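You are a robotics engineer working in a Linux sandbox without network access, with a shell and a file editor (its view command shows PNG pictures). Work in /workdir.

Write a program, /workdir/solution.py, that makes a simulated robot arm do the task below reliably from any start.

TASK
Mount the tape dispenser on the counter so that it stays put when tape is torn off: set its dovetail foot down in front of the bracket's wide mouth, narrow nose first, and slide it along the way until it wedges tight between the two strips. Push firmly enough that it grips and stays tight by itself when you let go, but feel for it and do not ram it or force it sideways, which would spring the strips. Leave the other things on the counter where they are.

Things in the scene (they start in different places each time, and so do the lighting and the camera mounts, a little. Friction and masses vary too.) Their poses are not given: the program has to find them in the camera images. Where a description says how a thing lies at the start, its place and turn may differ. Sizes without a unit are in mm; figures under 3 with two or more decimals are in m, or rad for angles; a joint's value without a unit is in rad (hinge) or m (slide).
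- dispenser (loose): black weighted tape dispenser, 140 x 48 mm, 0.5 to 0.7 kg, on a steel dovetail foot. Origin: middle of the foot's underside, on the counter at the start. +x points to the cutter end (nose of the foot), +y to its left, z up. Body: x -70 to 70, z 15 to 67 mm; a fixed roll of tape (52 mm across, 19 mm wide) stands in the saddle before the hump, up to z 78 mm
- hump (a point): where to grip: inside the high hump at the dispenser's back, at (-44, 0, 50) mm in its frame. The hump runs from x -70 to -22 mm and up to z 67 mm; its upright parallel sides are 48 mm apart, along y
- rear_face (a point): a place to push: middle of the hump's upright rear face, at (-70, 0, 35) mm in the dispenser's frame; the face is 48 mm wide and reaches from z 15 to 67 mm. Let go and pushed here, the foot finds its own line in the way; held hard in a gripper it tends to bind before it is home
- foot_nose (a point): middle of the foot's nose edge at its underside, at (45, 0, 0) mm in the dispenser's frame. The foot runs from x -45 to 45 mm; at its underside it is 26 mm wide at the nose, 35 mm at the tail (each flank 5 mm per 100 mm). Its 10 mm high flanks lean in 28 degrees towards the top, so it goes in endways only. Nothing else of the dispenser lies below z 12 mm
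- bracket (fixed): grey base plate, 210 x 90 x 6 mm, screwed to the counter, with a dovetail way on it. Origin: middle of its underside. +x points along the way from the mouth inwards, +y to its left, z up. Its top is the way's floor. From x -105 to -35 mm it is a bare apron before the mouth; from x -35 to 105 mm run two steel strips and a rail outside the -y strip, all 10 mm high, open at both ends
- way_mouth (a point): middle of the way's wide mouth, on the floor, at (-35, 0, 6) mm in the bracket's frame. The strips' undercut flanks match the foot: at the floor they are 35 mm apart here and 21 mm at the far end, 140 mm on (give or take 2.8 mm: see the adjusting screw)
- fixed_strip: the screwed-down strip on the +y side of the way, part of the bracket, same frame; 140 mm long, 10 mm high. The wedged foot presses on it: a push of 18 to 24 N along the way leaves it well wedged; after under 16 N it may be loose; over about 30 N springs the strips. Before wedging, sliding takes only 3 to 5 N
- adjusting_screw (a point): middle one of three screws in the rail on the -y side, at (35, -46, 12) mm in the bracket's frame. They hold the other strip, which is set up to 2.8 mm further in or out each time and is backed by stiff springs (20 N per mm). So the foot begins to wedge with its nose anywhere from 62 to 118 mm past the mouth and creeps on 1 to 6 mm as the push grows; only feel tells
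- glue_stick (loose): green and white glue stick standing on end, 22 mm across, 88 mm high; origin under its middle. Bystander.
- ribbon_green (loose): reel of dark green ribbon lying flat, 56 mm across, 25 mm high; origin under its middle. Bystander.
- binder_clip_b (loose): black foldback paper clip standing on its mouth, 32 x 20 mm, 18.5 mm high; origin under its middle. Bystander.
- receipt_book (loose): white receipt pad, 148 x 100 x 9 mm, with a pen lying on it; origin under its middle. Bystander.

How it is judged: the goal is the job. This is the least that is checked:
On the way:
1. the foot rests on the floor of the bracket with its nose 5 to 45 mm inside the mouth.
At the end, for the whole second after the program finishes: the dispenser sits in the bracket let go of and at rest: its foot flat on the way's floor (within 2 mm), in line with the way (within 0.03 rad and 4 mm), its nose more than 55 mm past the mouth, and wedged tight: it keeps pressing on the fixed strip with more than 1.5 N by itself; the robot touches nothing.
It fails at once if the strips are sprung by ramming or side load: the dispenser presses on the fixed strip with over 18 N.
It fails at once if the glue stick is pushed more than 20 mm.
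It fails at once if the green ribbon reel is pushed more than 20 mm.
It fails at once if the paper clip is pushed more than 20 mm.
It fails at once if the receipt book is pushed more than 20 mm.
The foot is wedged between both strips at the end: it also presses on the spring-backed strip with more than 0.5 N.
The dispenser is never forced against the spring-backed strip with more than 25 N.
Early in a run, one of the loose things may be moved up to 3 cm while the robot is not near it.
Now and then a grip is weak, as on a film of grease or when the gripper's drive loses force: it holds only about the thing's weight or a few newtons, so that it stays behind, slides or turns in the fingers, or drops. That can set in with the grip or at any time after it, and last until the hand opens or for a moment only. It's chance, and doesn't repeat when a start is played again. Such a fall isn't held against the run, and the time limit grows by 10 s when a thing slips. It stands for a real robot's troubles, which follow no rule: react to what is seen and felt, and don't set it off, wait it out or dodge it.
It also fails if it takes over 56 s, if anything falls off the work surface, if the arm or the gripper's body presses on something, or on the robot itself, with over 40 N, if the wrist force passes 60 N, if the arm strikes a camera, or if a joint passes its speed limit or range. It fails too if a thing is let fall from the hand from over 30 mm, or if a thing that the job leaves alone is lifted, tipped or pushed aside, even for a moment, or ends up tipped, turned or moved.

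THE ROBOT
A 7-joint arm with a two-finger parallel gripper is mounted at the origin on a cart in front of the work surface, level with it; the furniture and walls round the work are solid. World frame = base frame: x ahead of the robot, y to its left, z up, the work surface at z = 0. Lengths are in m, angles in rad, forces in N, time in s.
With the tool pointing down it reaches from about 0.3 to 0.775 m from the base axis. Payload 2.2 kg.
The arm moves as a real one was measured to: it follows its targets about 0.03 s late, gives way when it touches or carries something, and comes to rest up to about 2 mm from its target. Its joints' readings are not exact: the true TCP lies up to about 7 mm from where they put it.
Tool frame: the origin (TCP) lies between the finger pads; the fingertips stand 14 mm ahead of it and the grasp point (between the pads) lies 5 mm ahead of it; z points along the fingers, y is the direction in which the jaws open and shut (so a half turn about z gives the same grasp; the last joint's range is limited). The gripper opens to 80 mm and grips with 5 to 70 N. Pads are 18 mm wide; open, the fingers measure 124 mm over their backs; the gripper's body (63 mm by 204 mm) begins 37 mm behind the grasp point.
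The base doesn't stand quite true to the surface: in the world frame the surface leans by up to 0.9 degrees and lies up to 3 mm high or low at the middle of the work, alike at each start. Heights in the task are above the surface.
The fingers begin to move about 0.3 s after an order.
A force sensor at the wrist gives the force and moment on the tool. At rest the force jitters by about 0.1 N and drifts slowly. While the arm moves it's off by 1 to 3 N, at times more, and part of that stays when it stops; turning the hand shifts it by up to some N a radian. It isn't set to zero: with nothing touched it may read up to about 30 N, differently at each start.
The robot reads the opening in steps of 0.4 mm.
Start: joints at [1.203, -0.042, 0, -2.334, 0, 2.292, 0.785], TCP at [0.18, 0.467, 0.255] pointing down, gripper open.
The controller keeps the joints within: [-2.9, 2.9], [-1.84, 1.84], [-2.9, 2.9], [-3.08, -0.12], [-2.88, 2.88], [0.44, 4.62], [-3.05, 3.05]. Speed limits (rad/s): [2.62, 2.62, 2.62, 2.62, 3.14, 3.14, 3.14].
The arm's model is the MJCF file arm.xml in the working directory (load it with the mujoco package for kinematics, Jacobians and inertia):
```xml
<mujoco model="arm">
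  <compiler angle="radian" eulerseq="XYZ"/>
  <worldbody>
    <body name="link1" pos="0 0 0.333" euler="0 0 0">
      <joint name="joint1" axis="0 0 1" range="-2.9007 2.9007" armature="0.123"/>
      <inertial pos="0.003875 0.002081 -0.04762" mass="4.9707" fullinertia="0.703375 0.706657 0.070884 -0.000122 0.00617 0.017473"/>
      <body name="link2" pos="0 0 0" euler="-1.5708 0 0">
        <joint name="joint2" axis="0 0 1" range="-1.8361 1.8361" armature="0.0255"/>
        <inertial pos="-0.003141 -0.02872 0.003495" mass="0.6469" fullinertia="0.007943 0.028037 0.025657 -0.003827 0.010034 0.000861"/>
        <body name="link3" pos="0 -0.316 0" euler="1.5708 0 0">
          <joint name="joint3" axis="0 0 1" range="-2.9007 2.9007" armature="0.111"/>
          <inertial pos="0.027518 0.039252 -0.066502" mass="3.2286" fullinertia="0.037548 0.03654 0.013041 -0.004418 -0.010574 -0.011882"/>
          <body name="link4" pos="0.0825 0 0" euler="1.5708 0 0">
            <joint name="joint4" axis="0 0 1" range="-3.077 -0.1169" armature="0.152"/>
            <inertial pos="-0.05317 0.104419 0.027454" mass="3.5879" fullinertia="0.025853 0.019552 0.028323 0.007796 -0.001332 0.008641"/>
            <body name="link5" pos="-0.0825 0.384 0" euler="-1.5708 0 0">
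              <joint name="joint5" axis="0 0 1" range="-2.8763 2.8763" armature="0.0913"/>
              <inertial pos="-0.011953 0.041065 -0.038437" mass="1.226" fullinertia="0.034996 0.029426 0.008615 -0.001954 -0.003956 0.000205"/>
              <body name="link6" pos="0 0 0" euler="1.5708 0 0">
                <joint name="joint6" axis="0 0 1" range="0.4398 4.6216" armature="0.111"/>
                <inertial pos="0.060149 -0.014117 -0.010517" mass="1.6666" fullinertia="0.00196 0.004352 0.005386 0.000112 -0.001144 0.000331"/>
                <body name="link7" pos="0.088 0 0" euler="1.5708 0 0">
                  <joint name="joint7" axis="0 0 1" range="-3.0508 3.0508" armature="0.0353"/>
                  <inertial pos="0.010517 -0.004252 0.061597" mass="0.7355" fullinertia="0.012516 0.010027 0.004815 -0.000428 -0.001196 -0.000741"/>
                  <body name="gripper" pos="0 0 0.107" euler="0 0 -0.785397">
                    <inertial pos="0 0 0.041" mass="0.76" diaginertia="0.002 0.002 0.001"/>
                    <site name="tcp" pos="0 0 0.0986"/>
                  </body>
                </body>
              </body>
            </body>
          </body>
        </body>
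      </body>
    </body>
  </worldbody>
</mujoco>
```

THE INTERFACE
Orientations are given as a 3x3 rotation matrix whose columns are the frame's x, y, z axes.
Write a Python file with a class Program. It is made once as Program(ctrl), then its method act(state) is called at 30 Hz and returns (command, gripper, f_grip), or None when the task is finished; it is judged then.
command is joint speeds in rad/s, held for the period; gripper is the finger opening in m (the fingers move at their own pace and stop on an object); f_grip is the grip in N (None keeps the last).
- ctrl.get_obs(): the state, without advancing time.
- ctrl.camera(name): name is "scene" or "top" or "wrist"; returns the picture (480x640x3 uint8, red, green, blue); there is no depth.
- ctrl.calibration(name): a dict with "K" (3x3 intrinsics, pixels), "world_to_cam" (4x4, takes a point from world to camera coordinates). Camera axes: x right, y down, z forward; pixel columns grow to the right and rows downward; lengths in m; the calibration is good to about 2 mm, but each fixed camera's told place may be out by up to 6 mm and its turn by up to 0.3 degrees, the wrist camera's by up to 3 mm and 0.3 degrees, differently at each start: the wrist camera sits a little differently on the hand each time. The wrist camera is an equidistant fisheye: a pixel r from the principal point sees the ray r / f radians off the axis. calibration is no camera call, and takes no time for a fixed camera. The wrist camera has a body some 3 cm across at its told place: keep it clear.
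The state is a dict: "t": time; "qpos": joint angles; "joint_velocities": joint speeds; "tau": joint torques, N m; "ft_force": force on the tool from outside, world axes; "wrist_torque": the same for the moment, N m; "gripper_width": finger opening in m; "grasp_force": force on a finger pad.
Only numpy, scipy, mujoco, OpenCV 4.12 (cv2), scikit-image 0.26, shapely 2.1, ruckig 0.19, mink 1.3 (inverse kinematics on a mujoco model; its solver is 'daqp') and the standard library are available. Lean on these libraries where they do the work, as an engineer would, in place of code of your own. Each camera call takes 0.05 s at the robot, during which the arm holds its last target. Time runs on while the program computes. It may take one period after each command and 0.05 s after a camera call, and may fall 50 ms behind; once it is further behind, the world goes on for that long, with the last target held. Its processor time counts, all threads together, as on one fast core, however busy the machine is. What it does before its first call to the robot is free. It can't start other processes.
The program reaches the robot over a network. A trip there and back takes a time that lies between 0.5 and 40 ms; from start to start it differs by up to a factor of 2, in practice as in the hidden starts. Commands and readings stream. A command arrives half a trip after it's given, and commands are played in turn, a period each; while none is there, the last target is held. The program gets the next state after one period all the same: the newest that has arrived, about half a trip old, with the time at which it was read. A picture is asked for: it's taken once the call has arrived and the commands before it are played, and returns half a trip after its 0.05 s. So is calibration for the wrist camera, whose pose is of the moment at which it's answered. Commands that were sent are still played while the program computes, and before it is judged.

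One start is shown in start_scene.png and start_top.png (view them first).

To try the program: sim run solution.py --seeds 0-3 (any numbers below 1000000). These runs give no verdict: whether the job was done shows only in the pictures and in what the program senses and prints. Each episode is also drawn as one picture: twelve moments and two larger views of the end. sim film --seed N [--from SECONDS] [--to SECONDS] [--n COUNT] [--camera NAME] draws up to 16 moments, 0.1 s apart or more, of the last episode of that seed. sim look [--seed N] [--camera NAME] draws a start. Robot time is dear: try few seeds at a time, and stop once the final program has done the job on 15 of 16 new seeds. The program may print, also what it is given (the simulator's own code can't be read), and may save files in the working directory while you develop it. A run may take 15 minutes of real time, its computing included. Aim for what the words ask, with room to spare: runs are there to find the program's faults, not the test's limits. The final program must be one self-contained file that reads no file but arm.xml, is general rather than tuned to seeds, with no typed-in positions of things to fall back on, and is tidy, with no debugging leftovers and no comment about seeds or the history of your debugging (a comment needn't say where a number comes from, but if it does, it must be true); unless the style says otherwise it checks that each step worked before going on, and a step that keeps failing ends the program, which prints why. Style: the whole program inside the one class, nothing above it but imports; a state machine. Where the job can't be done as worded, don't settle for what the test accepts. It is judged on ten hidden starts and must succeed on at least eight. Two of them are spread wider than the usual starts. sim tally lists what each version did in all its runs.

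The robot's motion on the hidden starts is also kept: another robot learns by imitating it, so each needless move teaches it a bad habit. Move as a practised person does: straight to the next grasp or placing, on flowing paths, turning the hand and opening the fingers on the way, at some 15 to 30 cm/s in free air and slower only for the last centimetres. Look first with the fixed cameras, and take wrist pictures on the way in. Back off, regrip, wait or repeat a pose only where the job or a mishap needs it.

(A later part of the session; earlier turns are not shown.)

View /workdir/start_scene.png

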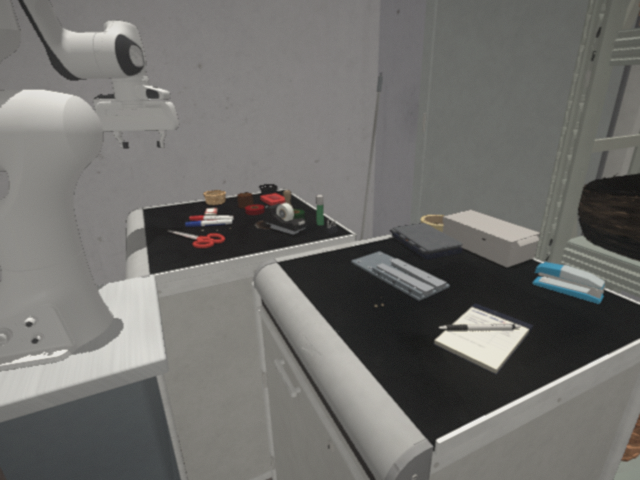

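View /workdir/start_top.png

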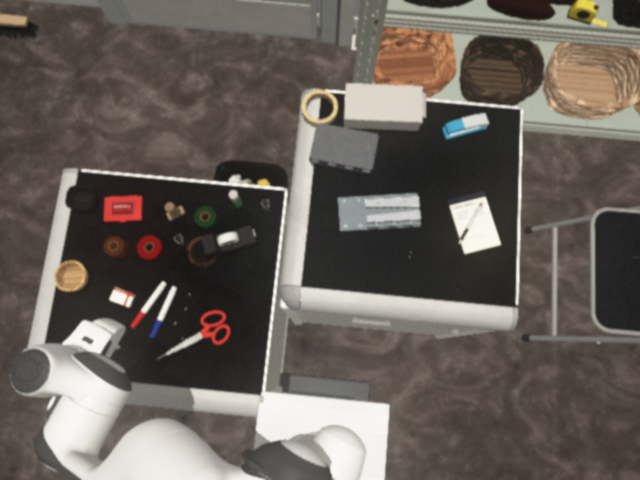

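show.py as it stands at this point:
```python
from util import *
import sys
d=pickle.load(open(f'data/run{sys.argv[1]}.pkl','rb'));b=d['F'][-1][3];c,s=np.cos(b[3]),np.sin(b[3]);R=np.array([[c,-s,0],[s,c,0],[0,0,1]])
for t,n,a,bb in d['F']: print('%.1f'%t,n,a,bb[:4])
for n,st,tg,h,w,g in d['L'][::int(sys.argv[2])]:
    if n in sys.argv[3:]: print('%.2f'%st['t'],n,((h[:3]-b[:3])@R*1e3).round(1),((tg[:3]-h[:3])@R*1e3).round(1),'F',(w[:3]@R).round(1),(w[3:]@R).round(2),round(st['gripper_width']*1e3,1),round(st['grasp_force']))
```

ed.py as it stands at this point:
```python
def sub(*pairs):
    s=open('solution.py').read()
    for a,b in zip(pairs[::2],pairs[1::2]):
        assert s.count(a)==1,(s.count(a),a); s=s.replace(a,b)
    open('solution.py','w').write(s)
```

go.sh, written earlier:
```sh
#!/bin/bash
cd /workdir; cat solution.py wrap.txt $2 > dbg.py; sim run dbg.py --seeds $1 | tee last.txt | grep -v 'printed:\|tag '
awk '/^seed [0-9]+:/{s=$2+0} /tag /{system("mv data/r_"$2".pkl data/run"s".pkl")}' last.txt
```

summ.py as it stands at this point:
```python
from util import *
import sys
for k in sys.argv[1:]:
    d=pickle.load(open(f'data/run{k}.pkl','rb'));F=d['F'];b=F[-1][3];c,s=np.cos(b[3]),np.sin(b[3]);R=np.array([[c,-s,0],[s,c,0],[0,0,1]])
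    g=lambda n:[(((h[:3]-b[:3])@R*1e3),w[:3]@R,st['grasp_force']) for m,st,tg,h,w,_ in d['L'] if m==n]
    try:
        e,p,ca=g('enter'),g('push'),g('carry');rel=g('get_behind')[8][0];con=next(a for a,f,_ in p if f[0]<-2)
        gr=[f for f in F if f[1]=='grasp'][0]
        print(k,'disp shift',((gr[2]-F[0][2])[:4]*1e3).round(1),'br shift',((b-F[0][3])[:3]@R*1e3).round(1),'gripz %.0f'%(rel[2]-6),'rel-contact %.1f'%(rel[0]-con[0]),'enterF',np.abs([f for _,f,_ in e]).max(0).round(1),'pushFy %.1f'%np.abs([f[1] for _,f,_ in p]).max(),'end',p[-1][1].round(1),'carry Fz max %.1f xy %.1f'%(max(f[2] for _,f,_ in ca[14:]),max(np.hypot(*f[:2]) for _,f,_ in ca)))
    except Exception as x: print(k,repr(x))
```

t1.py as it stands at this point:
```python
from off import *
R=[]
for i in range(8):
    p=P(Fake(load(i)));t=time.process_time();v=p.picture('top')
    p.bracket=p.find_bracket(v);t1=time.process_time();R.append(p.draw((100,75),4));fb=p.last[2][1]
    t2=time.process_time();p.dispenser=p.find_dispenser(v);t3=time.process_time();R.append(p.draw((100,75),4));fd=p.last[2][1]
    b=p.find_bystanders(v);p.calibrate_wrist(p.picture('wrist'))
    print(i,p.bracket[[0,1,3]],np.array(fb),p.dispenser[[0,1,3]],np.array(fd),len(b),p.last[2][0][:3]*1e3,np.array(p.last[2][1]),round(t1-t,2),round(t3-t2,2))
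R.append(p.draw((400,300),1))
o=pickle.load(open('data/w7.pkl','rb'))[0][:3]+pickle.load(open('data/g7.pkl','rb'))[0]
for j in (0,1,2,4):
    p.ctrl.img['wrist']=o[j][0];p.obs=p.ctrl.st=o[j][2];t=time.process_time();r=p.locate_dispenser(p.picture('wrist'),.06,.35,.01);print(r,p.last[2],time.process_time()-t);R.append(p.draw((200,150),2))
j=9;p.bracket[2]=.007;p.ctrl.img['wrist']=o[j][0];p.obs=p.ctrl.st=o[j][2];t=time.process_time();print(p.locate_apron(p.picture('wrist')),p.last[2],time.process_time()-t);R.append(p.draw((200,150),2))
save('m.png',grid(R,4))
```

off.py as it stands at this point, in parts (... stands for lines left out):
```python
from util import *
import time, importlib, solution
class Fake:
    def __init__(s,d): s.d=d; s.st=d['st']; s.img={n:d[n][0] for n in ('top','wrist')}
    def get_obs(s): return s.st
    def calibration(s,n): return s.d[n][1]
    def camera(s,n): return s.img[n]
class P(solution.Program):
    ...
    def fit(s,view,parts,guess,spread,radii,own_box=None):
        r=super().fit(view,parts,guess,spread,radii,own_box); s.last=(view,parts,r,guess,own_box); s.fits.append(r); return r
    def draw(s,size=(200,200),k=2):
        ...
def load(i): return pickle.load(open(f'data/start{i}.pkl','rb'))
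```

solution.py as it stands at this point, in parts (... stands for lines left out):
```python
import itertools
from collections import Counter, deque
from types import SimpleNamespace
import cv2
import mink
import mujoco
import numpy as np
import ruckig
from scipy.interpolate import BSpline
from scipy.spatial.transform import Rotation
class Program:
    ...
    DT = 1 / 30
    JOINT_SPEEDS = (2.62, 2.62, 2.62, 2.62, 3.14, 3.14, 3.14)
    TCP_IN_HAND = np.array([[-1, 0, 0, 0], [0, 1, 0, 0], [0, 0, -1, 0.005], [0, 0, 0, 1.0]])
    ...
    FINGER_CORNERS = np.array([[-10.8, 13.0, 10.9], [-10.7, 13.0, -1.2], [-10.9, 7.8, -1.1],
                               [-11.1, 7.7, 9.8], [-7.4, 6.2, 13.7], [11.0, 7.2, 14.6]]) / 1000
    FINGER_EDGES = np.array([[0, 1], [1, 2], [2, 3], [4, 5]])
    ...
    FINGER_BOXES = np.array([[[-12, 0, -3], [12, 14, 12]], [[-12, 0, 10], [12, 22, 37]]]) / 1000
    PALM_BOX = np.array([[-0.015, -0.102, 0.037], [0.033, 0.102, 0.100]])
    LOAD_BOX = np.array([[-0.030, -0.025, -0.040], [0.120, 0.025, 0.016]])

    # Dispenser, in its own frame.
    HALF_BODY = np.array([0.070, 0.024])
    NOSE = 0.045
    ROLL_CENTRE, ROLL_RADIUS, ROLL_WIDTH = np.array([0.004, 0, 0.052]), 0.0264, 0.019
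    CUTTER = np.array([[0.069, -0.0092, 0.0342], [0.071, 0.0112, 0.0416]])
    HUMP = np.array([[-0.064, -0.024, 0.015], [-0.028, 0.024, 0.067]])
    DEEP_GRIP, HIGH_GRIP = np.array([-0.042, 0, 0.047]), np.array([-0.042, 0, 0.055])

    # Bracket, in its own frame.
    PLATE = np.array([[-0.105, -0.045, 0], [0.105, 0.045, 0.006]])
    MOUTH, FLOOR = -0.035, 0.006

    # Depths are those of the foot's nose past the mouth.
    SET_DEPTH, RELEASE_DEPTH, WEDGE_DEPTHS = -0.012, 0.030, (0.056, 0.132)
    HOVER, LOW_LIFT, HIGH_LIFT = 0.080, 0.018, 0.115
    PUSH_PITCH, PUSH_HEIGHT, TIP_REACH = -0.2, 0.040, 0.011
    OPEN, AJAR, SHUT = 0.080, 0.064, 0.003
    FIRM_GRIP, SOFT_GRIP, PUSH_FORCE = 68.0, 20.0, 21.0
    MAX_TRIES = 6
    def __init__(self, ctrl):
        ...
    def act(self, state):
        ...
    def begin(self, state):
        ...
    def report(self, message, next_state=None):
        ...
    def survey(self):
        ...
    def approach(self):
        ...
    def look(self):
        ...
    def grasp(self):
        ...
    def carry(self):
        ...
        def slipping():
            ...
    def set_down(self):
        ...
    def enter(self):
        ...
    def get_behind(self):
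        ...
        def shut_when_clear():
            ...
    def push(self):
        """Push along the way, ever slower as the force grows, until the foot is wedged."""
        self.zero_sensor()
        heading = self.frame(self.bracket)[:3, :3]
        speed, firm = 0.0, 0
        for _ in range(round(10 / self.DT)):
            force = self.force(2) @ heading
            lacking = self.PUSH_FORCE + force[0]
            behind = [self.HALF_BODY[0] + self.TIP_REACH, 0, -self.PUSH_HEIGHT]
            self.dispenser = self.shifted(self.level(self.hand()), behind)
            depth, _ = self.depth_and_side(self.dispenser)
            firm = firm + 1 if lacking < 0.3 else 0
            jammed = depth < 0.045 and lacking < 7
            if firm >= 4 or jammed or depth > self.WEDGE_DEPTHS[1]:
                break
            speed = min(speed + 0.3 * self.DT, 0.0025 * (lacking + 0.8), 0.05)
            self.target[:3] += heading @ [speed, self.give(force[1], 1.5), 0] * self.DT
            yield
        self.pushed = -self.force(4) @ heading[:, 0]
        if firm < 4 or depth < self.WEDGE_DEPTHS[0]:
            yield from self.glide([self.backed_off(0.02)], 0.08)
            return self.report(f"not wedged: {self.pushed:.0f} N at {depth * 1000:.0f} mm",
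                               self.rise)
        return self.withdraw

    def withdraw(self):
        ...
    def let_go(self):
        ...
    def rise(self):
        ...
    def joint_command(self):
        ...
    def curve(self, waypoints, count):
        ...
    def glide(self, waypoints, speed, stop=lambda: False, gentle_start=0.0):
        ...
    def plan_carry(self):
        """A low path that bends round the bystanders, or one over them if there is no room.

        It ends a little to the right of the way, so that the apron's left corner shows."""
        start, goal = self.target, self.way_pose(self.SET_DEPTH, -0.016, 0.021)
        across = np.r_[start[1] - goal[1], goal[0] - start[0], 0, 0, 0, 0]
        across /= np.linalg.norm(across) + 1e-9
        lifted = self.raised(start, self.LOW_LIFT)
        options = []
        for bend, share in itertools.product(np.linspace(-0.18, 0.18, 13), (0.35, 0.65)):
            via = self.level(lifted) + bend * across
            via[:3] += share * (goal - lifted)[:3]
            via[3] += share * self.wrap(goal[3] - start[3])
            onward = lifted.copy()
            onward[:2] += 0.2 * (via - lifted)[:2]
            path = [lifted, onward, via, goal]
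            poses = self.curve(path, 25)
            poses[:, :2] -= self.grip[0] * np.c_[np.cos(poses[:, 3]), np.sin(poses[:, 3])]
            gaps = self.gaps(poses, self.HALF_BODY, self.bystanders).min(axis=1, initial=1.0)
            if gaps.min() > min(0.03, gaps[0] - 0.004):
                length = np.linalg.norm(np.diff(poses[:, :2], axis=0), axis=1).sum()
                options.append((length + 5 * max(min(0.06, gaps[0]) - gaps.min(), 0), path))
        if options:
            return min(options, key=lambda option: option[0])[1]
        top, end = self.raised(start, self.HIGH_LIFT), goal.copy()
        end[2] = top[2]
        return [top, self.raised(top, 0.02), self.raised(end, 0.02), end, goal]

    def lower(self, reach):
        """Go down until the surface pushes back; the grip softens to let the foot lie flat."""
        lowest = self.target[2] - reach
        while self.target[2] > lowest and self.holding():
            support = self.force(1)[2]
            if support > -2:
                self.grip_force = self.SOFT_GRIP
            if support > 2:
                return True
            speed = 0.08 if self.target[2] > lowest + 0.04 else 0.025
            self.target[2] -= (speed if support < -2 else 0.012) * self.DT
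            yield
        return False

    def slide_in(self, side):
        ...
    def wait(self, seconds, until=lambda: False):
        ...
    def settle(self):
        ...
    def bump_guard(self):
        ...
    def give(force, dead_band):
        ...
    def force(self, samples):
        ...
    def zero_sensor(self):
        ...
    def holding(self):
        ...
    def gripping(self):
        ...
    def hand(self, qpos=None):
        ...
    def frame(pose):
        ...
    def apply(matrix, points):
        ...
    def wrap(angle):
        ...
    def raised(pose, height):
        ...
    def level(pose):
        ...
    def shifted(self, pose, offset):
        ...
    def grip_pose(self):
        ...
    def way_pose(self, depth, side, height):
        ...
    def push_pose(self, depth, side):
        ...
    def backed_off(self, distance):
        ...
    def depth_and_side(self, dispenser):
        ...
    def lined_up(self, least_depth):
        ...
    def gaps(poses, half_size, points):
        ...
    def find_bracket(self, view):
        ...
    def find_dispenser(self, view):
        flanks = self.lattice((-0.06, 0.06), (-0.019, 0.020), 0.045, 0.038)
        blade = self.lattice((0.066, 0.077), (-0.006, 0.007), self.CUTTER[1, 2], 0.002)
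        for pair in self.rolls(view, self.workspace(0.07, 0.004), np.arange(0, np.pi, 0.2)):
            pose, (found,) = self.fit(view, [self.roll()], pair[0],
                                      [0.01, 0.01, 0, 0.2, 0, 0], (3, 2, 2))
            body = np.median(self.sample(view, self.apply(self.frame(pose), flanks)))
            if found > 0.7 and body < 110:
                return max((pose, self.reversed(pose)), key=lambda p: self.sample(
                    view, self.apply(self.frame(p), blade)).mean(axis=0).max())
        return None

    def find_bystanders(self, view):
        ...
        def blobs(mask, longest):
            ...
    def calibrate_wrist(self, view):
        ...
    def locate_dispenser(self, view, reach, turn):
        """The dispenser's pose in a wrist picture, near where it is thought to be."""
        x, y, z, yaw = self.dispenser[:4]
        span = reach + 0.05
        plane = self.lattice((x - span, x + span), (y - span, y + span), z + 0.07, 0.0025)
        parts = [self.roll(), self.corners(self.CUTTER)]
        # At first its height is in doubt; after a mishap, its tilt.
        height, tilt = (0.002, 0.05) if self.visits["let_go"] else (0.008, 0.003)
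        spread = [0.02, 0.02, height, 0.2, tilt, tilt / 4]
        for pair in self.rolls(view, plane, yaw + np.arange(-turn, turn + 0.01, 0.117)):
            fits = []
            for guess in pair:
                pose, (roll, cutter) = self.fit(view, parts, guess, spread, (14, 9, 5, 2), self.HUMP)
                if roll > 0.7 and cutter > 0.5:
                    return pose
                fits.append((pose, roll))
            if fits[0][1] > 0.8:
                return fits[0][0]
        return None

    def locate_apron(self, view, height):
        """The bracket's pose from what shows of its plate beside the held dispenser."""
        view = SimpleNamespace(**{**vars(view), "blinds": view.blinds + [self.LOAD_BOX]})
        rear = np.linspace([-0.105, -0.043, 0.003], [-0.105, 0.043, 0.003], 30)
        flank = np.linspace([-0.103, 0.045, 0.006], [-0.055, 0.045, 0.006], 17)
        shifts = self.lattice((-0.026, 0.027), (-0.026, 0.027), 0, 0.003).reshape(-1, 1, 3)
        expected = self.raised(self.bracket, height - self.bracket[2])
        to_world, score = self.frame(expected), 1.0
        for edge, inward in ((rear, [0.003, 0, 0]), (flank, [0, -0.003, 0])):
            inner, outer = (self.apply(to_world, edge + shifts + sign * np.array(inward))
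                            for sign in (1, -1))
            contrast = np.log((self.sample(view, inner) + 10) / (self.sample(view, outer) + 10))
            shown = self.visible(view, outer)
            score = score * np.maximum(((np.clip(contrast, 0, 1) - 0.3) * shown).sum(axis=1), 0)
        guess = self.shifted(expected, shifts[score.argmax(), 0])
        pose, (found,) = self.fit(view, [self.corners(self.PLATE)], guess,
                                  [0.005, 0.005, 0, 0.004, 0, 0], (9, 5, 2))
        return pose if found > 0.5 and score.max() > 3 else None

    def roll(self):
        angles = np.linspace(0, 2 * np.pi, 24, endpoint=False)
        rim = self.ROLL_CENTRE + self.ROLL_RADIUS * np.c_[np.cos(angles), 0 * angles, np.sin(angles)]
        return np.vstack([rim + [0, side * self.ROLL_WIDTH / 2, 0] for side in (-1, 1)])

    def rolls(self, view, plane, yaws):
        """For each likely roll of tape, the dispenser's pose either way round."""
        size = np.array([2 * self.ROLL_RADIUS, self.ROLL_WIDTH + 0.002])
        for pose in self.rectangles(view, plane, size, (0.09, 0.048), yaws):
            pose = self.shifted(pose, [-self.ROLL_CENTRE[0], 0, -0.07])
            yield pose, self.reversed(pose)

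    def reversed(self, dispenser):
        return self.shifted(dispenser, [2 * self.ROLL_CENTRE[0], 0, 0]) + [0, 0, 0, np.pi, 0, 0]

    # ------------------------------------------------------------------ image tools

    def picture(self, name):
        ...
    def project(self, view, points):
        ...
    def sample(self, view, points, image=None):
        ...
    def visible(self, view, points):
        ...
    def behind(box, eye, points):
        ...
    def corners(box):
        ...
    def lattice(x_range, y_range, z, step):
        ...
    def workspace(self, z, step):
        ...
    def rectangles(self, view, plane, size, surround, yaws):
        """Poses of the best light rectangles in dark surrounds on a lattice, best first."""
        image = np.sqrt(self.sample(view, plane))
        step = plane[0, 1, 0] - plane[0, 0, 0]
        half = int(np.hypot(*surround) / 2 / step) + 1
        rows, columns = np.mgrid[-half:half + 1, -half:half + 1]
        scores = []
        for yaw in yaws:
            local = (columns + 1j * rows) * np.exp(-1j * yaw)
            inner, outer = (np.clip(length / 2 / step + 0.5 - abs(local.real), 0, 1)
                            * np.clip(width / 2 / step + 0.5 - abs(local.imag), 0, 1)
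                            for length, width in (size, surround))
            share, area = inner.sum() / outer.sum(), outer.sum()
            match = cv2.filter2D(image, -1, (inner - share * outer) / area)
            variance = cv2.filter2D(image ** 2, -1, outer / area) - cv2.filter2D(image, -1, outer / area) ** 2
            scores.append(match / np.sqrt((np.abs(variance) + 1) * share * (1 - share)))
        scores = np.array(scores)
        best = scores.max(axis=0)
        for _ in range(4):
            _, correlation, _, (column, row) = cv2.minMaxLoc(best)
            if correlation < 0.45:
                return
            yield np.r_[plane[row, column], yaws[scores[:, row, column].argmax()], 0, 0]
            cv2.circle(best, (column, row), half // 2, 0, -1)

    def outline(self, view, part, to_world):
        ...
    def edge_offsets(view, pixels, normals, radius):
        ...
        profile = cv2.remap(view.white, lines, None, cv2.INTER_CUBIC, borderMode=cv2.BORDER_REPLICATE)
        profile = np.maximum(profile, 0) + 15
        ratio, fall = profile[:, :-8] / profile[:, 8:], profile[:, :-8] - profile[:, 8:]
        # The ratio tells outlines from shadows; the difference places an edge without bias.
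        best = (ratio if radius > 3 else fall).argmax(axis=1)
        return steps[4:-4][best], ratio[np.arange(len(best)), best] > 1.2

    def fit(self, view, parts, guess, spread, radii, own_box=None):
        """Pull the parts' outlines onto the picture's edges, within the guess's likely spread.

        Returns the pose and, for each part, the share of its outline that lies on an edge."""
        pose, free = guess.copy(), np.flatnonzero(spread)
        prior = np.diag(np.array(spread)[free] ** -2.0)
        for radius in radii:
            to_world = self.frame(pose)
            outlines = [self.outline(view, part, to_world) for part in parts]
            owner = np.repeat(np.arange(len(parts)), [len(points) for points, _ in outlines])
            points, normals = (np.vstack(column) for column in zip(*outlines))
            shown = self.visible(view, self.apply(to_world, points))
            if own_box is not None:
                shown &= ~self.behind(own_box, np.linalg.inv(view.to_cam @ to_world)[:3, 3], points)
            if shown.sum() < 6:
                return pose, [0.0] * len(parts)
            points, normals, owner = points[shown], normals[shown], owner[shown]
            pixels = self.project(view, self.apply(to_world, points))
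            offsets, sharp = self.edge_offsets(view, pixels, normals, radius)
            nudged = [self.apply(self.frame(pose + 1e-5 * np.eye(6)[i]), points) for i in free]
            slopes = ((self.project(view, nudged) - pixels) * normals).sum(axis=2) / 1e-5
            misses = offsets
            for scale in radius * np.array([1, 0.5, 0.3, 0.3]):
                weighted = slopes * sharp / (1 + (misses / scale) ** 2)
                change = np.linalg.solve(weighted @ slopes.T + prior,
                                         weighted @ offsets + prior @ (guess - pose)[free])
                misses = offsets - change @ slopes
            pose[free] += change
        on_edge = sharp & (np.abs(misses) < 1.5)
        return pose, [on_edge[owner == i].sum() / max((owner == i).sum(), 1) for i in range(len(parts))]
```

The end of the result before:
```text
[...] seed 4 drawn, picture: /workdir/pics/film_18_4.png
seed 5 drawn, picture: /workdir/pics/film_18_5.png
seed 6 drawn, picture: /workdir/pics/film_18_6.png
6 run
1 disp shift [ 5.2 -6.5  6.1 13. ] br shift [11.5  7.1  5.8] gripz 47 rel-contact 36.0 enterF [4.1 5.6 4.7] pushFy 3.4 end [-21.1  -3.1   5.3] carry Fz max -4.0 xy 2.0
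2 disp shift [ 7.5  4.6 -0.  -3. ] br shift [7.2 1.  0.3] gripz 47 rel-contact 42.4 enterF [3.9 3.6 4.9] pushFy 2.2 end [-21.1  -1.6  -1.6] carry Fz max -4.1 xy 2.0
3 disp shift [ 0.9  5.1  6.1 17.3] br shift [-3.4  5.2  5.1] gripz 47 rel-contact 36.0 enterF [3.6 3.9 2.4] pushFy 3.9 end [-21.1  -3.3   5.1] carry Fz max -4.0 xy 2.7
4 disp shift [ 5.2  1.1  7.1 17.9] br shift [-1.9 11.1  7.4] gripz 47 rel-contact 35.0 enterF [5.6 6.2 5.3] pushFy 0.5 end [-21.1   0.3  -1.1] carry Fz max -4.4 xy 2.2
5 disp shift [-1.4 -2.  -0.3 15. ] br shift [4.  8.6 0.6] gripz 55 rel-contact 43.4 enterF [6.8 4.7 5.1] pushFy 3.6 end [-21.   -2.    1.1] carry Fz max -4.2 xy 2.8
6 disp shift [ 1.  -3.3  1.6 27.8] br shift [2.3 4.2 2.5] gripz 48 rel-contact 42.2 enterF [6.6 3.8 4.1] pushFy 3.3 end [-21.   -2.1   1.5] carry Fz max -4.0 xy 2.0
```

```bash
cd /workdir; cat >> off.py <<'E'
from types import SimpleNamespace
def replay(k):
    d=pickle.load(open(f'data/run{k}.pkl','rb'))
    p=P(Fake({'st':d['o0'],**{n:(None,d['cams'][n]) for n in ('top','wrist')}}));return d,p
def setv(p,v):
    p.obs,p.dispenser,p.bracket,p.hand_to_cam=v[3],v[4].copy(),v[5].copy(),v[6];p.fits=[];return SimpleNamespace(**v[2])
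E
cat > t4.py <<'E'
from off import *
import sys
R=[]
for k in sys.argv[1:]:
    d,p=replay(k)
    for v in d['V']:
        if v[0] in('look','approach'):
            p.visits['let_go']=sum(f[1]=='let_go' and f[0]<v[3]['t'] for f in d['F'])
            w=setv(p,v);r=p.locate_dispenser(w,.06,.35);print(k,r,[np.array(f[1]) for f in p.fits]);R.append(p.draw((160,200),2) if p.fits else cv2.resize(w.colour[80:,160:480],(320,400)))
        if v[0]=='set_down':
            w=setv(p,v);r=p.locate_apron(w,d['F'][-1][3][2]);R.append(p.draw((160,200),2))
save('m.png',grid(R,5))
E
python3 t4.py 0 1 2 3 4 5 6; python3 show.py 4 2 set_down enter
```

View /workdir/m.png

```text
0 [ 0.4607  0.2613  0.0046  4.0806  0.0036 -0.    ] [array([0.8095, 1.    ])]
1 [ 0.4372  0.197   0.0061  4.8198  0.0008 -0.    ] [array([0.1818, 0.    ]), array([0.2254, 0.0357]), array([1.    , 0.9643])]
2 None [array([0.541, 0.5  ]), array([0.4231, 0.    ]), array([0.2   , 0.3214]), array([0.1383, 0.2857]), array([0., 0.]), array([0.2286, 0.    ])]
2 [0.4505 0.2644 0.0078 4.3147 0.0018 0.    ] [array([0.971, 1.   ])]
2 [ 0.4456  0.2574 -0.      4.3214  0.0014 -0.    ] [array([0.8906, 0.5714])]
3 [ 0.4321  0.2772  0.0061  5.0423  0.0017 -0.    ] [array([1., 1.])]
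4 [0.4633 0.2914 0.0071 4.8289 0.0022 0.    ] [array([1., 1.])]
5 [ 0.4454  0.2661 -0.0003  4.4195  0.0025 -0.    ] [array([0.9846, 1.    ])]
6 [ 0.4391  0.1922  0.0016  4.9614 -0.0002 -0.0001] [array([0.1961, 0.15  ]), array([0.1791, 0.0714]), array([0., 0.]), array([0.    , 0.1786]), array([0.9524, 0.8571])]
0.0 approach [0.4581 0.2904 0.     4.8109 0.     0.    ] [ 0.6077 -0.1041  0.      4.4116]
2.2 look [0.4581 0.2904 0.     4.8109 0.     0.    ] [ 0.6077 -0.1041  0.      4.4116]
2.2 grasp [0.4633 0.2914 0.0071 4.8289 0.0022 0.    ] [ 0.6077 -0.1041  0.0071  4.4116]
4.1 carry [0.4633 0.2914 0.0071 4.8289 0.0022 0.    ] [ 0.6077 -0.1041  0.0071  4.4116]
6.5 set_down [0.4633 0.2914 0.0071 4.8289 0.0022 0.    ] [ 0.6077 -0.1041  0.0071  4.4116]
7.8 enter [0.4633 0.2914 0.0071 4.8289 0.0022 0.    ] [ 0.6188 -0.1055  0.0074  4.4121]
9.1 get_behind [ 0.6344 -0.0559  0.0136 -1.8713  0.0009 -0.0001] [ 0.6188 -0.1055  0.0074  4.4121]
10.8 push [ 0.6344 -0.0559  0.0136 -1.8713  0.0009 -0.0001] [ 0.6188 -0.1055  0.0074  4.4121]
13.9 withdraw [ 0.6118 -0.1295  0.0126 -1.8694  0.      0.    ] [ 0.6188 -0.1055  0.0074  4.4121]
14.9 end [ 0.6118 -0.1295  0.0126 -1.8694  0.      0.    ] [ 0.6188 -0.1055  0.0074  4.4121]
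6.46 set_down [-131.3  -27.8   70.4] [-0.8  0.8  3.3] F [ 0.4 -0.6 -5.8] [-0.47  0.05 -0.21] 46.9 68
6.60 set_down [-131.8  -28.    70.3] [-0.3  1.4  3.2] F [-0.  -0.5 -5.8] [-0.48  0.06 -0.21] 46.9 68
6.67 set_down [-131.8  -28.    70.4] [-0.4  2.9  3. ] F [ 0.1 -0.6 -5.9] [-0.5   0.07 -0.19] 46.9 68
6.73 set_down [-131.8  -27.5   70.4] [-0.6  5.6  2.4] F [-0.2 -1.2 -5.9] [-0.56  0.04 -0.19] 46.9 68
6.80 set_down [-132.   -25.7   70.2] [-0.7  8.4  1.6] F [-0.2 -1.8 -5.9] [-0.64  0.05 -0.2 ] 46.9 68
6.87 set_down [-132.3  -21.7   69.7] [-0.7  9.9  0.8] F [-0.1 -1.4 -5.8] [-0.58  0.07 -0.18] 46.9 68
6.93 set_down [-132.6  -16.2   68.5] [-0.8  9.5  0.2] F [-1.1 -0.3 -5.1] [-0.51  0.07 -0.2 ] 46.9 68
7.00 set_down [-132.7  -10.2   66.5] [-0.9  7.7 -0.3] F [-0.   0.3 -5.5] [-0.44  0.07 -0.19] 46.9 68
7.07 set_down [-132.7   -4.9   63.9] [-1.1  4.6 -0.2] F [ 0.6  0.1 -5.5] [-0.38  0.05 -0.19] 46.9 68
7.13 set_down [-132.8   -1.4   60.8] [-1.   1.5  1.3] F [ 0.1  1.  -6.2] [-0.31  0.06 -0.17] 46.9 68
7.20 set_down [-132.9   -0.3   58.1] [-0.8  0.4  3.6] F [ 0.1  0.4 -6.6] [-0.33  0.07 -0.17] 46.9 68
7.27 set_down [-133.2   -0.8   56.7] [-0.6  0.9  5. ] F [-0.  -0.7 -6.8] [-0.48  0.08 -0.18] 46.9 68
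7.33 set_down [-133.5   -0.7   57. ] [-0.3  0.9  3. ] F [-0.4 -0.2 -5.8] [-0.47  0.09 -0.19] 46.9 68
7.40 set_down [-133.5   -0.6   57.2] [-0.2  0.8  1.1] F [-0.1  0.  -5.5] [-0.41  0.08 -0.18] 46.9 68
7.47 set_down [-133.4   -0.9   56.5] [-0.3  1.1  0.1] F [-0.3 -0.2 -5.4] [-0.44  0.08 -0.18] 46.9 68
7.53 set_down [-133.3   -1.4   54.8] [-0.5  1.6  0.2] F [-0.2 -0.6 -5.5] [-0.51  0.07 -0.19] 46.9 68
7.60 set_down [-133.6   -1.5   53.2] [-0.2  1.7  0.6] F [ 1.4 -3.1  0.4] [-1.11 -0.76 -0.25] 46.9 68
7.67 set_down [-133.6   -1.1   53.4] [-0.2  1.3 -0.4] F [-0.4 -1.7 -0.8] [-0.82 -0.03 -0.22] 47.2 20
7.73 set_down [-133.7   -1.2   53.2] [-0.1  1.3 -1.1] F [-0.7 -1.6  0.4] [-0.74 -0.   -0.22] 47.2 20
7.80 set_down [-133.8   -1.2   53.1] [ 0.1  1.3 -1.7] F [-0.9 -2.   1.8] [-0.89 -0.   -0.26] 47.2 20
7.87 enter [-134.    -1.2   52.9] [ 0.8  1.6 -1.4] F [-1.  -2.2  3. ] [-0.96  0.01 -0.27] 47.2 20
7.93 enter [-133.9   -1.1   52.9] [ 2.4  1.7 -1.2] F [-1.1 -2.9  3.2] [-1.09 -0.01 -0.29] 47.2 20
8.00 enter [-133.8   -1.1   52.9] [ 4.2  1.9 -0.9] F [-2.9 -4.4  5. ] [-1.46  0.4  -0.33] 47.2 20
8.07 enter [-133.6   -0.9   53.1] [ 6.   1.9 -0.8] F [-4.2 -6.2  5.3] [-1.96  0.74 -0.39] 47.2 20
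8.13 enter [-133.1   -0.8   53.3] [ 7.5  2.  -0.6] F [-5.6 -4.2  3.3] [-1.36  1.04 -0.33] 47.2 20
8.20 enter [-131.3   -0.1   53.4] [ 7.7  1.3 -0.6] F [-5.  -2.2  1.6] [-0.94  0.98 -0.29] 47.2 20
8.27 enter [-128.4    1.    53.4] [ 6.8  0.2 -0.4] F [-5.2 -2.   2.5] [-0.86  0.99 -0.26] 47.2 20
8.33 enter [-125.6    1.7   53.4] [ 6.  -0.8 -0.3] F [-5.1 -1.4  1.7] [-0.66  0.9  -0.23] 47.2 20
8.40 enter [-123.4    1.9   53.4] [ 5.8 -1.3 -0.2] F [-4.5 -0.8  1. ] [-0.46  0.87 -0.19] 47.2 20
8.47 enter [-121.7    1.7   53.3] [ 6.1 -1.5 -0.1] F [-4.7 -0.5  1. ] [-0.34  0.86 -0.17] 47.2 20
8.53 enter [-119.9    1.5   53.3] [ 6.4 -1.5 -0.1] F [-4.2 -0.2  0.6] [-0.31  0.83 -0.15] 47.2 20
8.60 enter [-117.9    1.2   53.3] [ 6.4 -1.4 -0.1] F [-4.1  0.   0.3] [-0.31  0.84 -0.15] 47.2 20
8.67 enter [-115.8    0.9   53.3] [ 6.9 -1.2 -0.1] F [-4.4  0.3  0.8] [-0.33  0.83 -0.17] 47.2 20
8.73 enter [-113.4    0.7   53.3] [ 7.9 -1.2 -0. ] F [-4.6  0.   0.6] [-0.36  0.84 -0.16] 47.2 20
8.80 enter [-110.7    0.5   53.3] [ 8.5 -1.   0. ] F [-4.9  0.1  0.9] [-0.38  0.89 -0.16] 47.2 20
8.87 enter [-107.2    0.3   53.3] [ 8.3 -1.   0. ] F [-4.5 -0.4  0.7] [-0.41  0.84 -0.17] 47.2 20
8.93 enter [-103.4    0.2   53.3] [ 7.8 -0.9  0.1] F [-4.7 -0.2  0.8] [-0.44  0.81 -0.17] 47.2 20
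9.00 enter [-99.6   0.2  53.2] [ 7.  -0.9  0.1] F [-4.1 -0.2  0.3] [-0.45  0.78 -0.19] 47.2 20
9.07 enter [-96.4   0.2  53.2] [ 5.4 -0.9  0.1] F [-4.  -0.4  0.8] [-0.46  0.74 -0.18] 47.2 20
```

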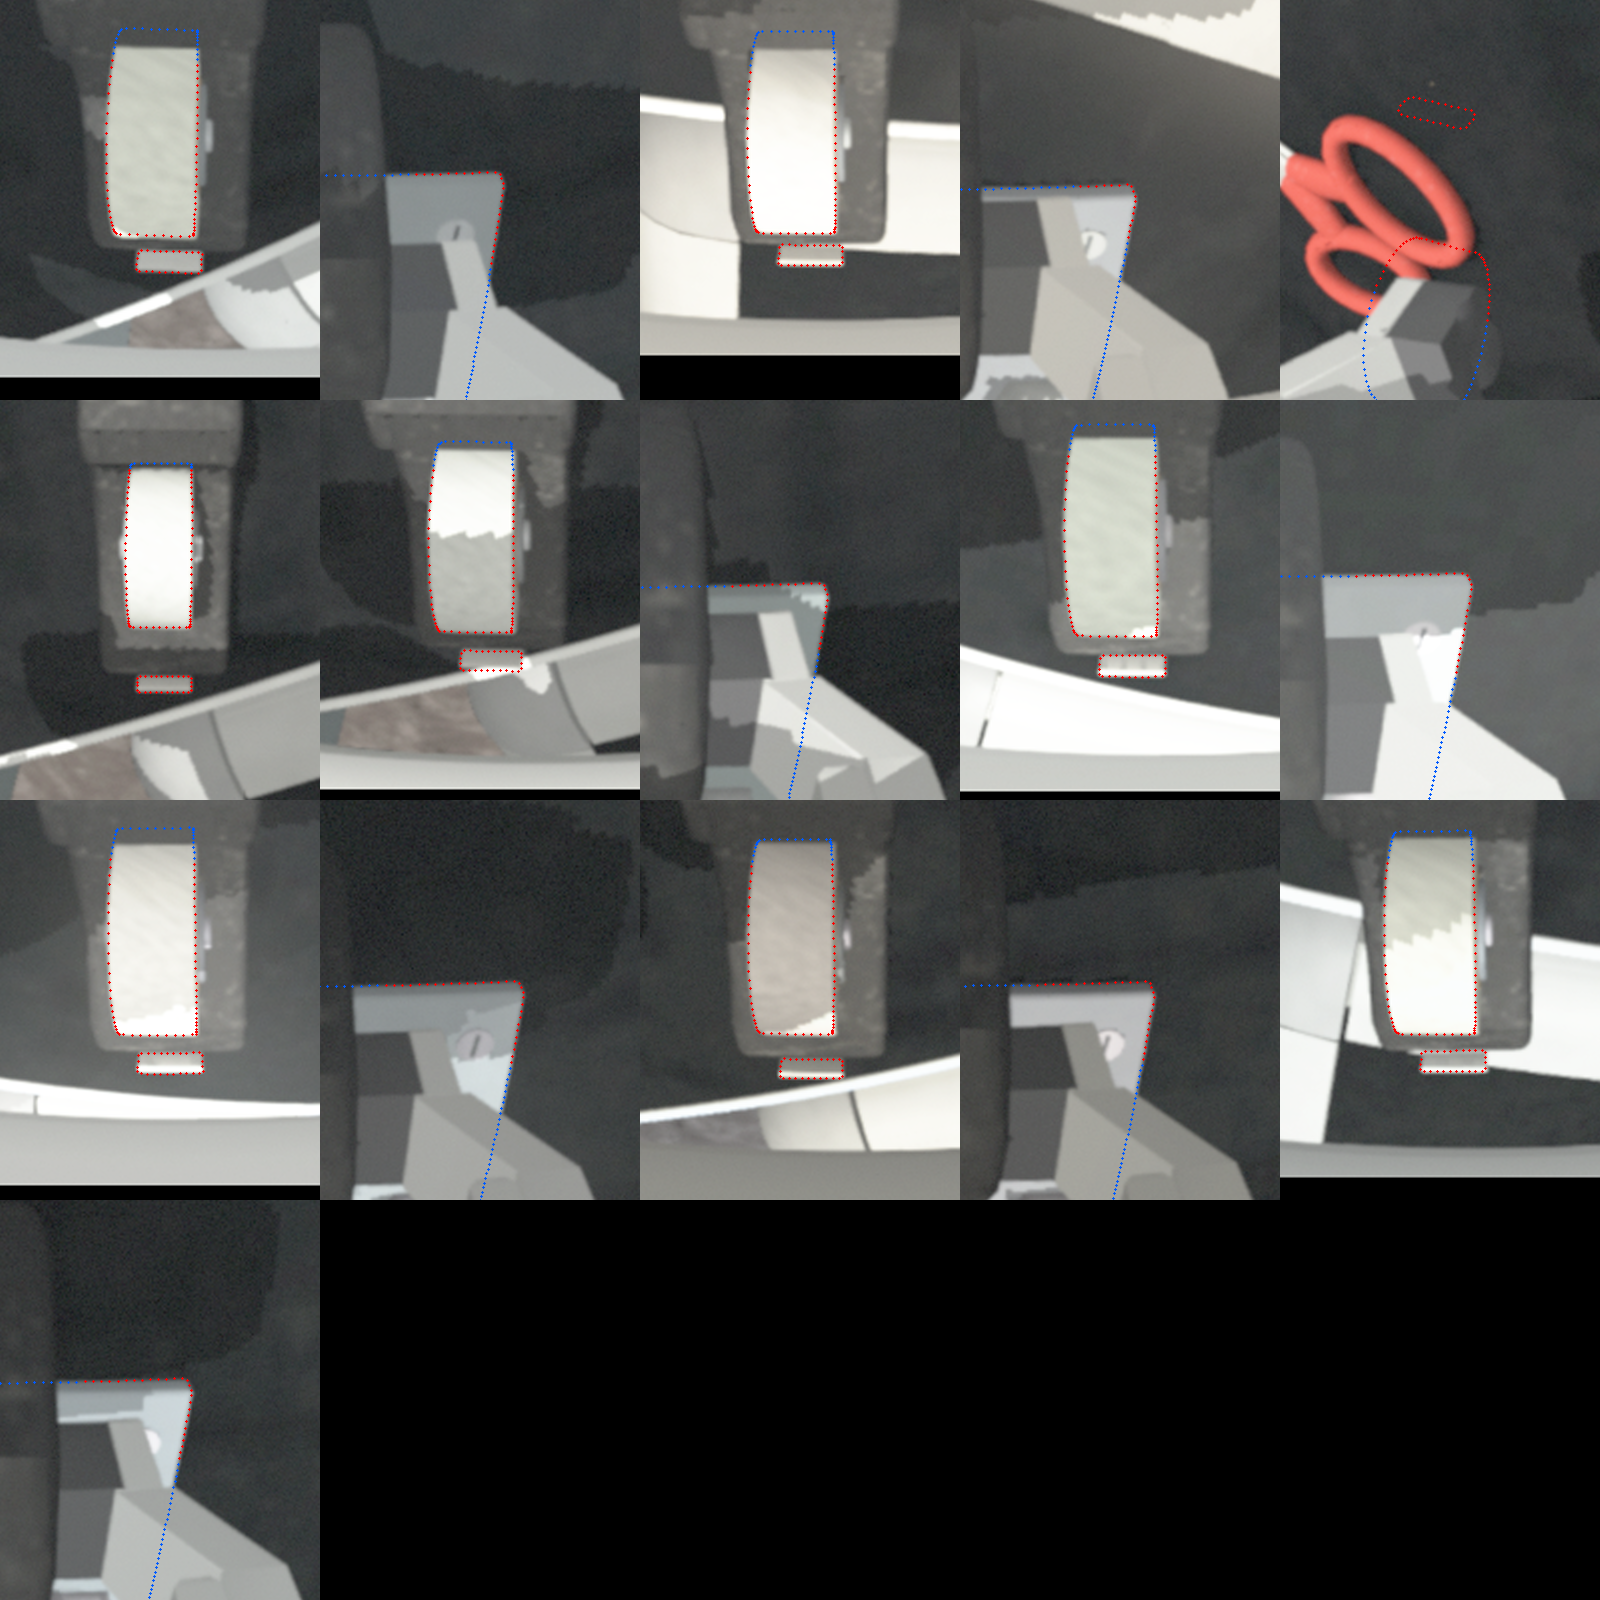

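```bash
cd /workdir; python3 - <<'E'
from ed import sub
s=open('solution.py').read()
a=s.index("        parts = [self.roll(), self.corners(self.CUTTER)]");b=s.index("    def locate_apron")
s=s[:a]+'''        # At first its height is in doubt; after a mishap, its tilt.
        height, tilt = (0.002, 0.05) if self.visits["let_go"] else (0.008, 0.003)
        spread = [0.02, 0.02, height, 0.2, tilt, tilt / 4]

        def best_fit(guess):
            parts = [self.roll(view, guess), self.corners(self.CUTTER)]
            fits = [self.fit(view, parts, self.shifted(guess, [along, 0, 0]), spread, (7, 4))
                    for along in (-0.005, 0.001, 0.007)]
            return self.fit(view, parts, max(fits, key=lambda fit: sum(fit[1]))[0], spread, (2, 2))

        for guess in self.rolls(view, plane, yaw + np.arange(-turn, turn + 0.01, 0.117)):
            pose, (roll, cutter) = best_fit(guess)
            if roll < 0.7:
                continue
            if cutter < 0.4:
                other, (roll, cutter) = best_fit(self.reversed(pose))
                return other if min(roll, cutter) > 0.7 else pose
            return pose
        return None

'''+s[b:]
a=s.index("    def roll(self):");b=s.index("    def reversed")
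s=s[:a]+'''    def roll(self, view, dispenser):
        """The rims of the roll of tape, cut off where the hump hides them."""
        angles = np.linspace(0, 2 * np.pi, 36, endpoint=False)
        rim = self.ROLL_CENTRE + self.ROLL_RADIUS * np.c_[np.cos(angles), 0 * angles, np.sin(angles)]
        sight = np.linalg.inv(view.to_cam @ self.frame(dispenser))[:3, 3] - self.HUMP_EDGE
        limit = self.HUMP_EDGE[0] + (rim[:, 2] - self.HUMP_EDGE[2]) * sight[0] / sight[2]
        rim[:, 0] = np.maximum(rim[:, 0], limit)
        return np.vstack([rim + [0, side * self.ROLL_WIDTH / 2, 0] for side in (-1, 1)])

    def rolls(self, view, plane, yaws):
        """For each likely roll of tape, a rough pose of the dispenser (which way round is open)."""
        size = (2 * self.ROLL_RADIUS, self.ROLL_WIDTH + 0.001)
        for pose in self.rectangles(view, plane, size, (0.08, 0.036), yaws):
            if self.visible(view, pose[:3]):
                yield self.shifted(pose, [-self.ROLL_CENTRE[0], 0, -self.ROLL_TOP])

'''+s[b:]
open('solution.py','w').write(s)
sub("    HUMP = np.array([[-0.064, -0.024, 0.015], [-0.028, 0.024, 0.067]])\n","    ROLL_TOP = 0.070  # mean height of what shows of the roll from above\n    HUMP_EDGE = np.array([-0.0294, 0, 0.063])\n",
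"z + 0.07, 0.0025)","z + self.ROLL_TOP, 0.003)",
'''        for pair in self.rolls(view, self.workspace(0.07, 0.004), np.arange(0, np.pi, 0.2)):
            pose, (found,) = self.fit(view, [self.roll()], pair[0],''','''        for pose in self.rolls(view, self.workspace(self.ROLL_TOP, 0.004), np.arange(0, np.pi, 0.2)):
            pose, (found,) = self.fit(view, [self.roll(view, pose)], pose,''',
"radii, own_box=None):","radii):",
'''            if own_box is not None:
                shown &= ~self.behind(own_box, np.linalg.inv(view.to_cam @ to_world)[:3, 3], points)
''','',"for _ in range(4):\n            _, corr","for _ in range(8):\n            _, corr",
"self.way_pose(self.SET_DEPTH, -0.016, 0.021)","self.way_pose(self.SET_DEPTH / 2, -0.018, 0.022)",
"            if support > 2:\n","            if support > 2:\n                self.target[2] += 0.001\n",
"            self.target[:3] += heading @ [speed, self.give(force[1], 1.5), 0] * self.DT","            self.target[:3] += heading @ [speed, *self.give(force[1:], 1.5)] * self.DT")
E
sed -i 's/r=super().fit(view,parts,guess,spread,radii,own_box)/r=super().fit(view,parts,guess,spread,radii)/' off.py
cat > t5.py <<'E'
from off import *
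o=pickle.load(open('data/w7.pkl','rb'))[0][:3]+pickle.load(open('data/g7.pkl','rb'))[0][1:2]
for hx in (-.0294,-.0285,-.0275,-.0265):
    P.HUMP_EDGE=np.array([hx,0,.063]);print(hx)
    p=P(Fake(load(7)));next(p.survey(),0)
    for a in o: p.ctrl.img['wrist']=a[0];p.obs=p.ctrl.st=a[2];print(' ',p.locate_dispenser(p.picture('wrist'),.06,.35)[:4],np.array(p.last[2][1]))
    for k in range(7):
        d,p=replay(k)
        for v in d['V']:
            if v[0] in('look','approach'):
                t=time.process_time();r=p.locate_dispenser(setv(p,v),.06,.35);old=[f for f in d['F'] if f[1]=='grasp'][0][2]
                al=(np.linalg.inv(p.frame(old))@np.r_[r[:3],1])[0]*1e3
                print(k,r[:4],len(p.fits),np.array(p.last[2][1]),'rear %.1f'%(al+[36.5,36,42.4,36,35,43.4,42.2][k]))
E
OMP_NUM_THREADS=1 python3 t5.py
```

```text
-0.0294
  [0.4913 0.3182 0.0051 4.6624] [1. 1.]
  [0.49   0.3146 0.0028 4.6696] [0.8444 1.    ]
  [0.4916 0.3197 0.0071 4.6643] [0.8778 1.    ]
  [0.4907 0.317  0.0048 4.6658] [0.9101 1.    ]
0 [0.4594 0.2599 0.0032 4.0845] 4 [0.7528 1.    ] rear 38.5
1 [0.4372 0.1964 0.0056 4.8191] 4 [1.     0.9643] rear 36.6
2 [0.45   0.2642 0.0075 4.314 ] 4 [0.7111 0.6071] rear 34.4
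2 [0.4492 0.2614 0.0031 4.3142] 4 [0.9535 1.    ] rear 37.4
2 [ 0.4454  0.2572 -0.0004  4.3202] 4 [0.9326 0.6071] rear 42.7
3 [0.4325 0.2751 0.0042 5.0452] 4 [0.9775 1.    ] rear 38.1
4 [0.4634 0.2884 0.0044 4.8342] 4 [0.9889 1.    ] rear 38.0
5 [0.4464 0.2682 0.002  4.414 ] 4 [0.9775 1.    ] rear 41.1
6 [0.4389 0.1949 0.004  4.9549] 4 [0.9667 0.8571] rear 39.6
-0.0285
  [0.4915 0.3196 0.0068 4.6606] [1. 1.]
  [0.4906 0.3169 0.0048 4.6657] [0.8778 1.    ]
  [0.4916 0.3197 0.0071 4.6643] [0.8778 1.    ]
  [0.4911 0.3191 0.0066 4.6623] [0.989 1.   ]
0 [0.4585 0.259  0.0021 4.0871] 4 [0.8556 1.    ] rear 39.6
1 [0.4373 0.1989 0.0076 4.8152] 4 [1.     0.9643] rear 34.2
2 [0.4487 0.2614 0.0048 4.3133] 4 [0.9149 0.6071] rear 37.6
2 [0.4492 0.2614 0.0031 4.3142] 4 [0.9535 1.    ] rear 37.4
2 [0.4465 0.2591 0.0015 4.3172] 4 [0.9444 0.5714] rear 40.6
3 [0.4321 0.2773 0.0063 5.0412] 4 [1. 1.] rear 35.9
4 [0.4634 0.2906 0.0064 4.8294] 4 [1. 1.] rear 35.8
5 [0.4472 0.2699 0.0037 4.4114] 4 [0.9551 1.    ] rear 39.3
6 [0.4388 0.197  0.0059 4.95  ] 4 [0.9121 0.8571] rear 37.5
-0.0275
  [0.4919 0.3216 0.0093 4.6582] [0.9778 1.    ]
  [0.4911 0.3195 0.0071 4.6618] [0.8667 1.    ]
  [0.4916 0.3197 0.0071 4.6643] [0.8778 1.    ]
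  [0.4917 0.3215 0.0089 4.6588] [0.9 1. ]
0 [0.4601 0.2607 0.0041 4.0827] 4 [0.8333 1.    ] rear 37.4
1 [0.4373 0.2014 0.0097 4.8102] 4 [1.     0.9643] rear 31.6
2 [0.4495 0.2632 0.0066 4.3138] 4 [0.9583 0.6071] rear 35.6
2 [0.4493 0.2617 0.0036 4.3147] 4 [0.9651 1.    ] rear 37.0
2 [0.4477 0.2611 0.0036 4.3138] 4 [0.9556 0.6071] rear 38.2
3 [0.4317 0.2796 0.0083 5.038 ] 4 [0.9889 1.    ] rear 33.6
4 [0.4634 0.2932 0.0087 4.8252] 4 [1. 1.] rear 33.3
5 [0.4482 0.2719 0.0057 4.4078] 4 [0.8222 1.    ] rear 37.0
6 [0.4385 0.1997 0.0083 4.9399] 4 [0.8889 0.7143] rear 34.7
-0.0265
  [0.4922 0.3237 0.0117 4.656 ] [0.8571 1.    ]
  [0.4916 0.3218 0.009  4.6586] [0.7865 1.    ]
  [0.4916 0.3197 0.0071 4.6643] [0.8778 1.    ]
  [0.492  0.3236 0.0107 4.6552] [0.8111 1.    ]
0 [0.4616 0.2622 0.0058 4.0792] 4 [0.8667 1.    ] rear 35.3
1 [0.4372 0.2038 0.0115 4.8137] 4 [0.9694 0.9286] rear 29.3
2 [0.4502 0.2647 0.0079 4.314 ] 4 [0.9694 0.6071] rear 33.9
2 [0.45   0.2631 0.0058 4.3137] 4 [0.9667 1.    ] rear 35.5
2 [0.4491 0.2634 0.0059 4.3103] 4 [0.8444 0.6429] rear 35.5
3 [0.4312 0.2817 0.0101 5.0344] 4 [0.9111 1.    ] rear 31.5
4 [0.4633 0.2951 0.0102 4.8249] 4 [1. 1.] rear 31.3
5 [0.4491 0.2738 0.0075 4.4018] 4 [0.7978 1.    ] rear 35.0
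6 [0.4382 0.2021 0.0104 4.9315] 4 [0.8444 0.7143] rear 32.4
```

```bash
cd /workdir; python3 -c "
from ed import sub
sub('-0.0294','-0.0285','if roll < 0.7:','if roll < 0.65:')"
cat > inj.txt <<'E'

Logged = Program
class Program(Logged):
    # state, delay, kind, hide the pad force
    CASES={58555:('carry',1.0,'drop',1),49184:('carry',0.45,'drop',1),60042:('carry',0.5,'weak',1),50313:('carry',0.9,'weak',0),73365:('set_down',0.0,'drop',1),60118:('enter',0.3,'drop',1),22176:('carry',1.2,'drop',1),28607:('enter',0.0,'weak',0)}
    t0=None; over=False
    def act(s,st):
        n,d,k,hide=s.CASES[s.tag]
        if s.t0 is None and s.name==n: s.t0=st['t']+d
        on=s.t0 is not None and st['t']>=s.t0 and not s.over
        if on and hide and st['gripper_width']>.044: st=dict(st,grasp_force=s.grip_force)
        r=super().act(st)
        if r is None or not on: return r
        if r[1]>.06: s.over=True; return r
        if k=='drop' and st['t']<s.t0+.25: return r[0],.049,5
        return r[0],r[1],5
E
bash go.sh 0-7 inj.txt
```

```text
seed 0: ran (11.77 s, 0.6 s of it while the program computed)
  peaks (forces smoothed over 0.04 s; joint_speed as a share of its limit): {'wrist_N': 7.11, 'joint_speed': 0.26}
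    5.7 s: the dispenser slipped on the way
    10.2 s: giving up: no upright dispenser in sight
    approach@0.0 look@2.4 grasp@2.4 carry@4.2 let_go@5.7 rise@6.9 look@7.8 end@10.2
seed 1: ran (21.46 s, 0.14 s of it while the program computed)
  peaks (forces smoothed over 0.04 s; joint_speed as a share of its limit): {'wrist_N': 21.34, 'joint_speed': 0.42}
    5.2 s: the dispenser slipped on the way
    20.1 s: wedged with 20.9 N, nose 102 mm in
    approach@0.0 look@2.3 grasp@2.3 carry@4.1 let_go@5.2 rise@6.2 look@7.1 approach@7.1 look@8.2 grasp@8.2 carry@10.1 set_down@11.7 enter@13.1 get_behind@14.3 push@16.0 withdraw@19.2 end@20.1
seed 2: ran (20.08 s, 0.3 s of it while the program computed)
  peaks (forces smoothed over 0.04 s; joint_speed as a share of its limit): {'wrist_N': 20.93, 'joint_speed': 0.35}
    5.5 s: the dispenser slipped on the way
    18.8 s: wedged with 20.8 N, nose 85 mm in
    approach@0.0 look@2.4 grasp@2.4 carry@4.3 let_go@5.5 rise@6.0 look@6.9 grasp@6.9 carry@9.2 set_down@11.0 enter@12.2 get_behind@13.4 push@15.1 withdraw@17.8 end@18.8
seed 3: ran (21.42 s, 0.14 s of it while the program computed)
  peaks (forces smoothed over 0.04 s; joint_speed as a share of its limit): {'wrist_N': 21.05, 'joint_speed': 0.43}
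    5.2 s: the dispenser slipped on the way
    20.1 s: wedged with 20.9 N, nose 99 mm in
    approach@0.0 look@2.2 grasp@2.2 carry@4.1 let_go@5.2 rise@7.2 look@8.2 grasp@8.2 carry@10.1 set_down@12.0 enter@13.2 get_behind@14.4 push@16.1 withdraw@19.2 end@20.1
seed 4: ran (21.1 s, 0.13 s of it while the program computed)
  peaks (forces smoothed over 0.04 s; joint_speed as a share of its limit): {'wrist_N': 21.29, 'joint_speed': 0.32}
    7.0 s: the dispenser has shifted in the fingers
    19.8 s: wedged with 21.0 N, nose 110 mm in
    approach@0.0 look@2.2 grasp@2.2 carry@4.1 set_down@6.5 let_go@7.0 rise@7.7 look@8.7 grasp@8.7 carry@10.8 set_down@12.1 enter@12.8 get_behind@14.0 push@15.7 withdraw@18.8 end@19.8
seed 5: ran (16.46 s, 0.11 s of it while the program computed)
  peaks (forces smoothed over 0.04 s; joint_speed as a share of its limit): {'wrist_N': 21.25, 'joint_speed': 0.25}
    15.1 s: wedged with 20.9 N, nose 100 mm in
    approach@0.0 look@2.2 grasp@2.2 carry@4.0 set_down@6.4 enter@7.8 get_behind@9.0 push@10.7 withdraw@14.2 end@15.1
seed 6: ran (24.17 s, 0.18 s of it while the program computed)
  peaks (forces smoothed over 0.04 s; joint_speed as a share of its limit): {'wrist_N': 20.94, 'joint_speed': 0.35}
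    5.9 s: the dispenser slipped on the way
    9.6 s: the dispenser slipped on the way
    22.9 s: wedged with 20.9 N, nose 87 mm in
    approach@0.0 look@2.4 grasp@2.4 carry@4.3 let_go@5.9 rise@6.5 look@7.4 grasp@7.4 carry@9.4 let_go@9.6 rise@10.4 look@11.5 grasp@11.5 carry@13.4 set_down@14.6 enter@16.0 get_behind@17.3 push@19.0 withdraw@21.9 end@22.9
seed 7: ran (19.23 s, 0.28 s of it while the program computed)
  peaks (forces smoothed over 0.04 s; joint_speed as a share of its limit): {'wrist_N': 21.12, 'joint_speed': 0.26}
    7.8 s: the grip gave way while sliding
    17.9 s: wedged with 21.1 N, nose 75 mm in
    approach@0.0 look@2.4 grasp@2.4 carry@4.2 set_down@6.5 enter@7.8 let_go@7.8 rise@8.4 look@9.5 grasp@9.5 enter@11.3 get_behind@12.6 push@14.3 withdraw@17.0 end@17.9
seed 0 drawn, picture: /workdir/pics/film_26_0.png
seed 1 drawn, picture: /workdir/pics/film_26_1.png
seed 2 drawn, picture: /workdir/pics/film_26_2.png
seed 3 drawn, picture: /workdir/pics/film_26_3.png
seed 4 drawn, picture: /workdir/pics/film_26_4.png
seed 5 drawn, picture: /workdir/pics/film_26_5.png
seed 6 drawn, picture: /workdir/pics/film_26_6.png
seed 7 drawn, picture: /workdir/pics/film_26_7.png
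8 run
```

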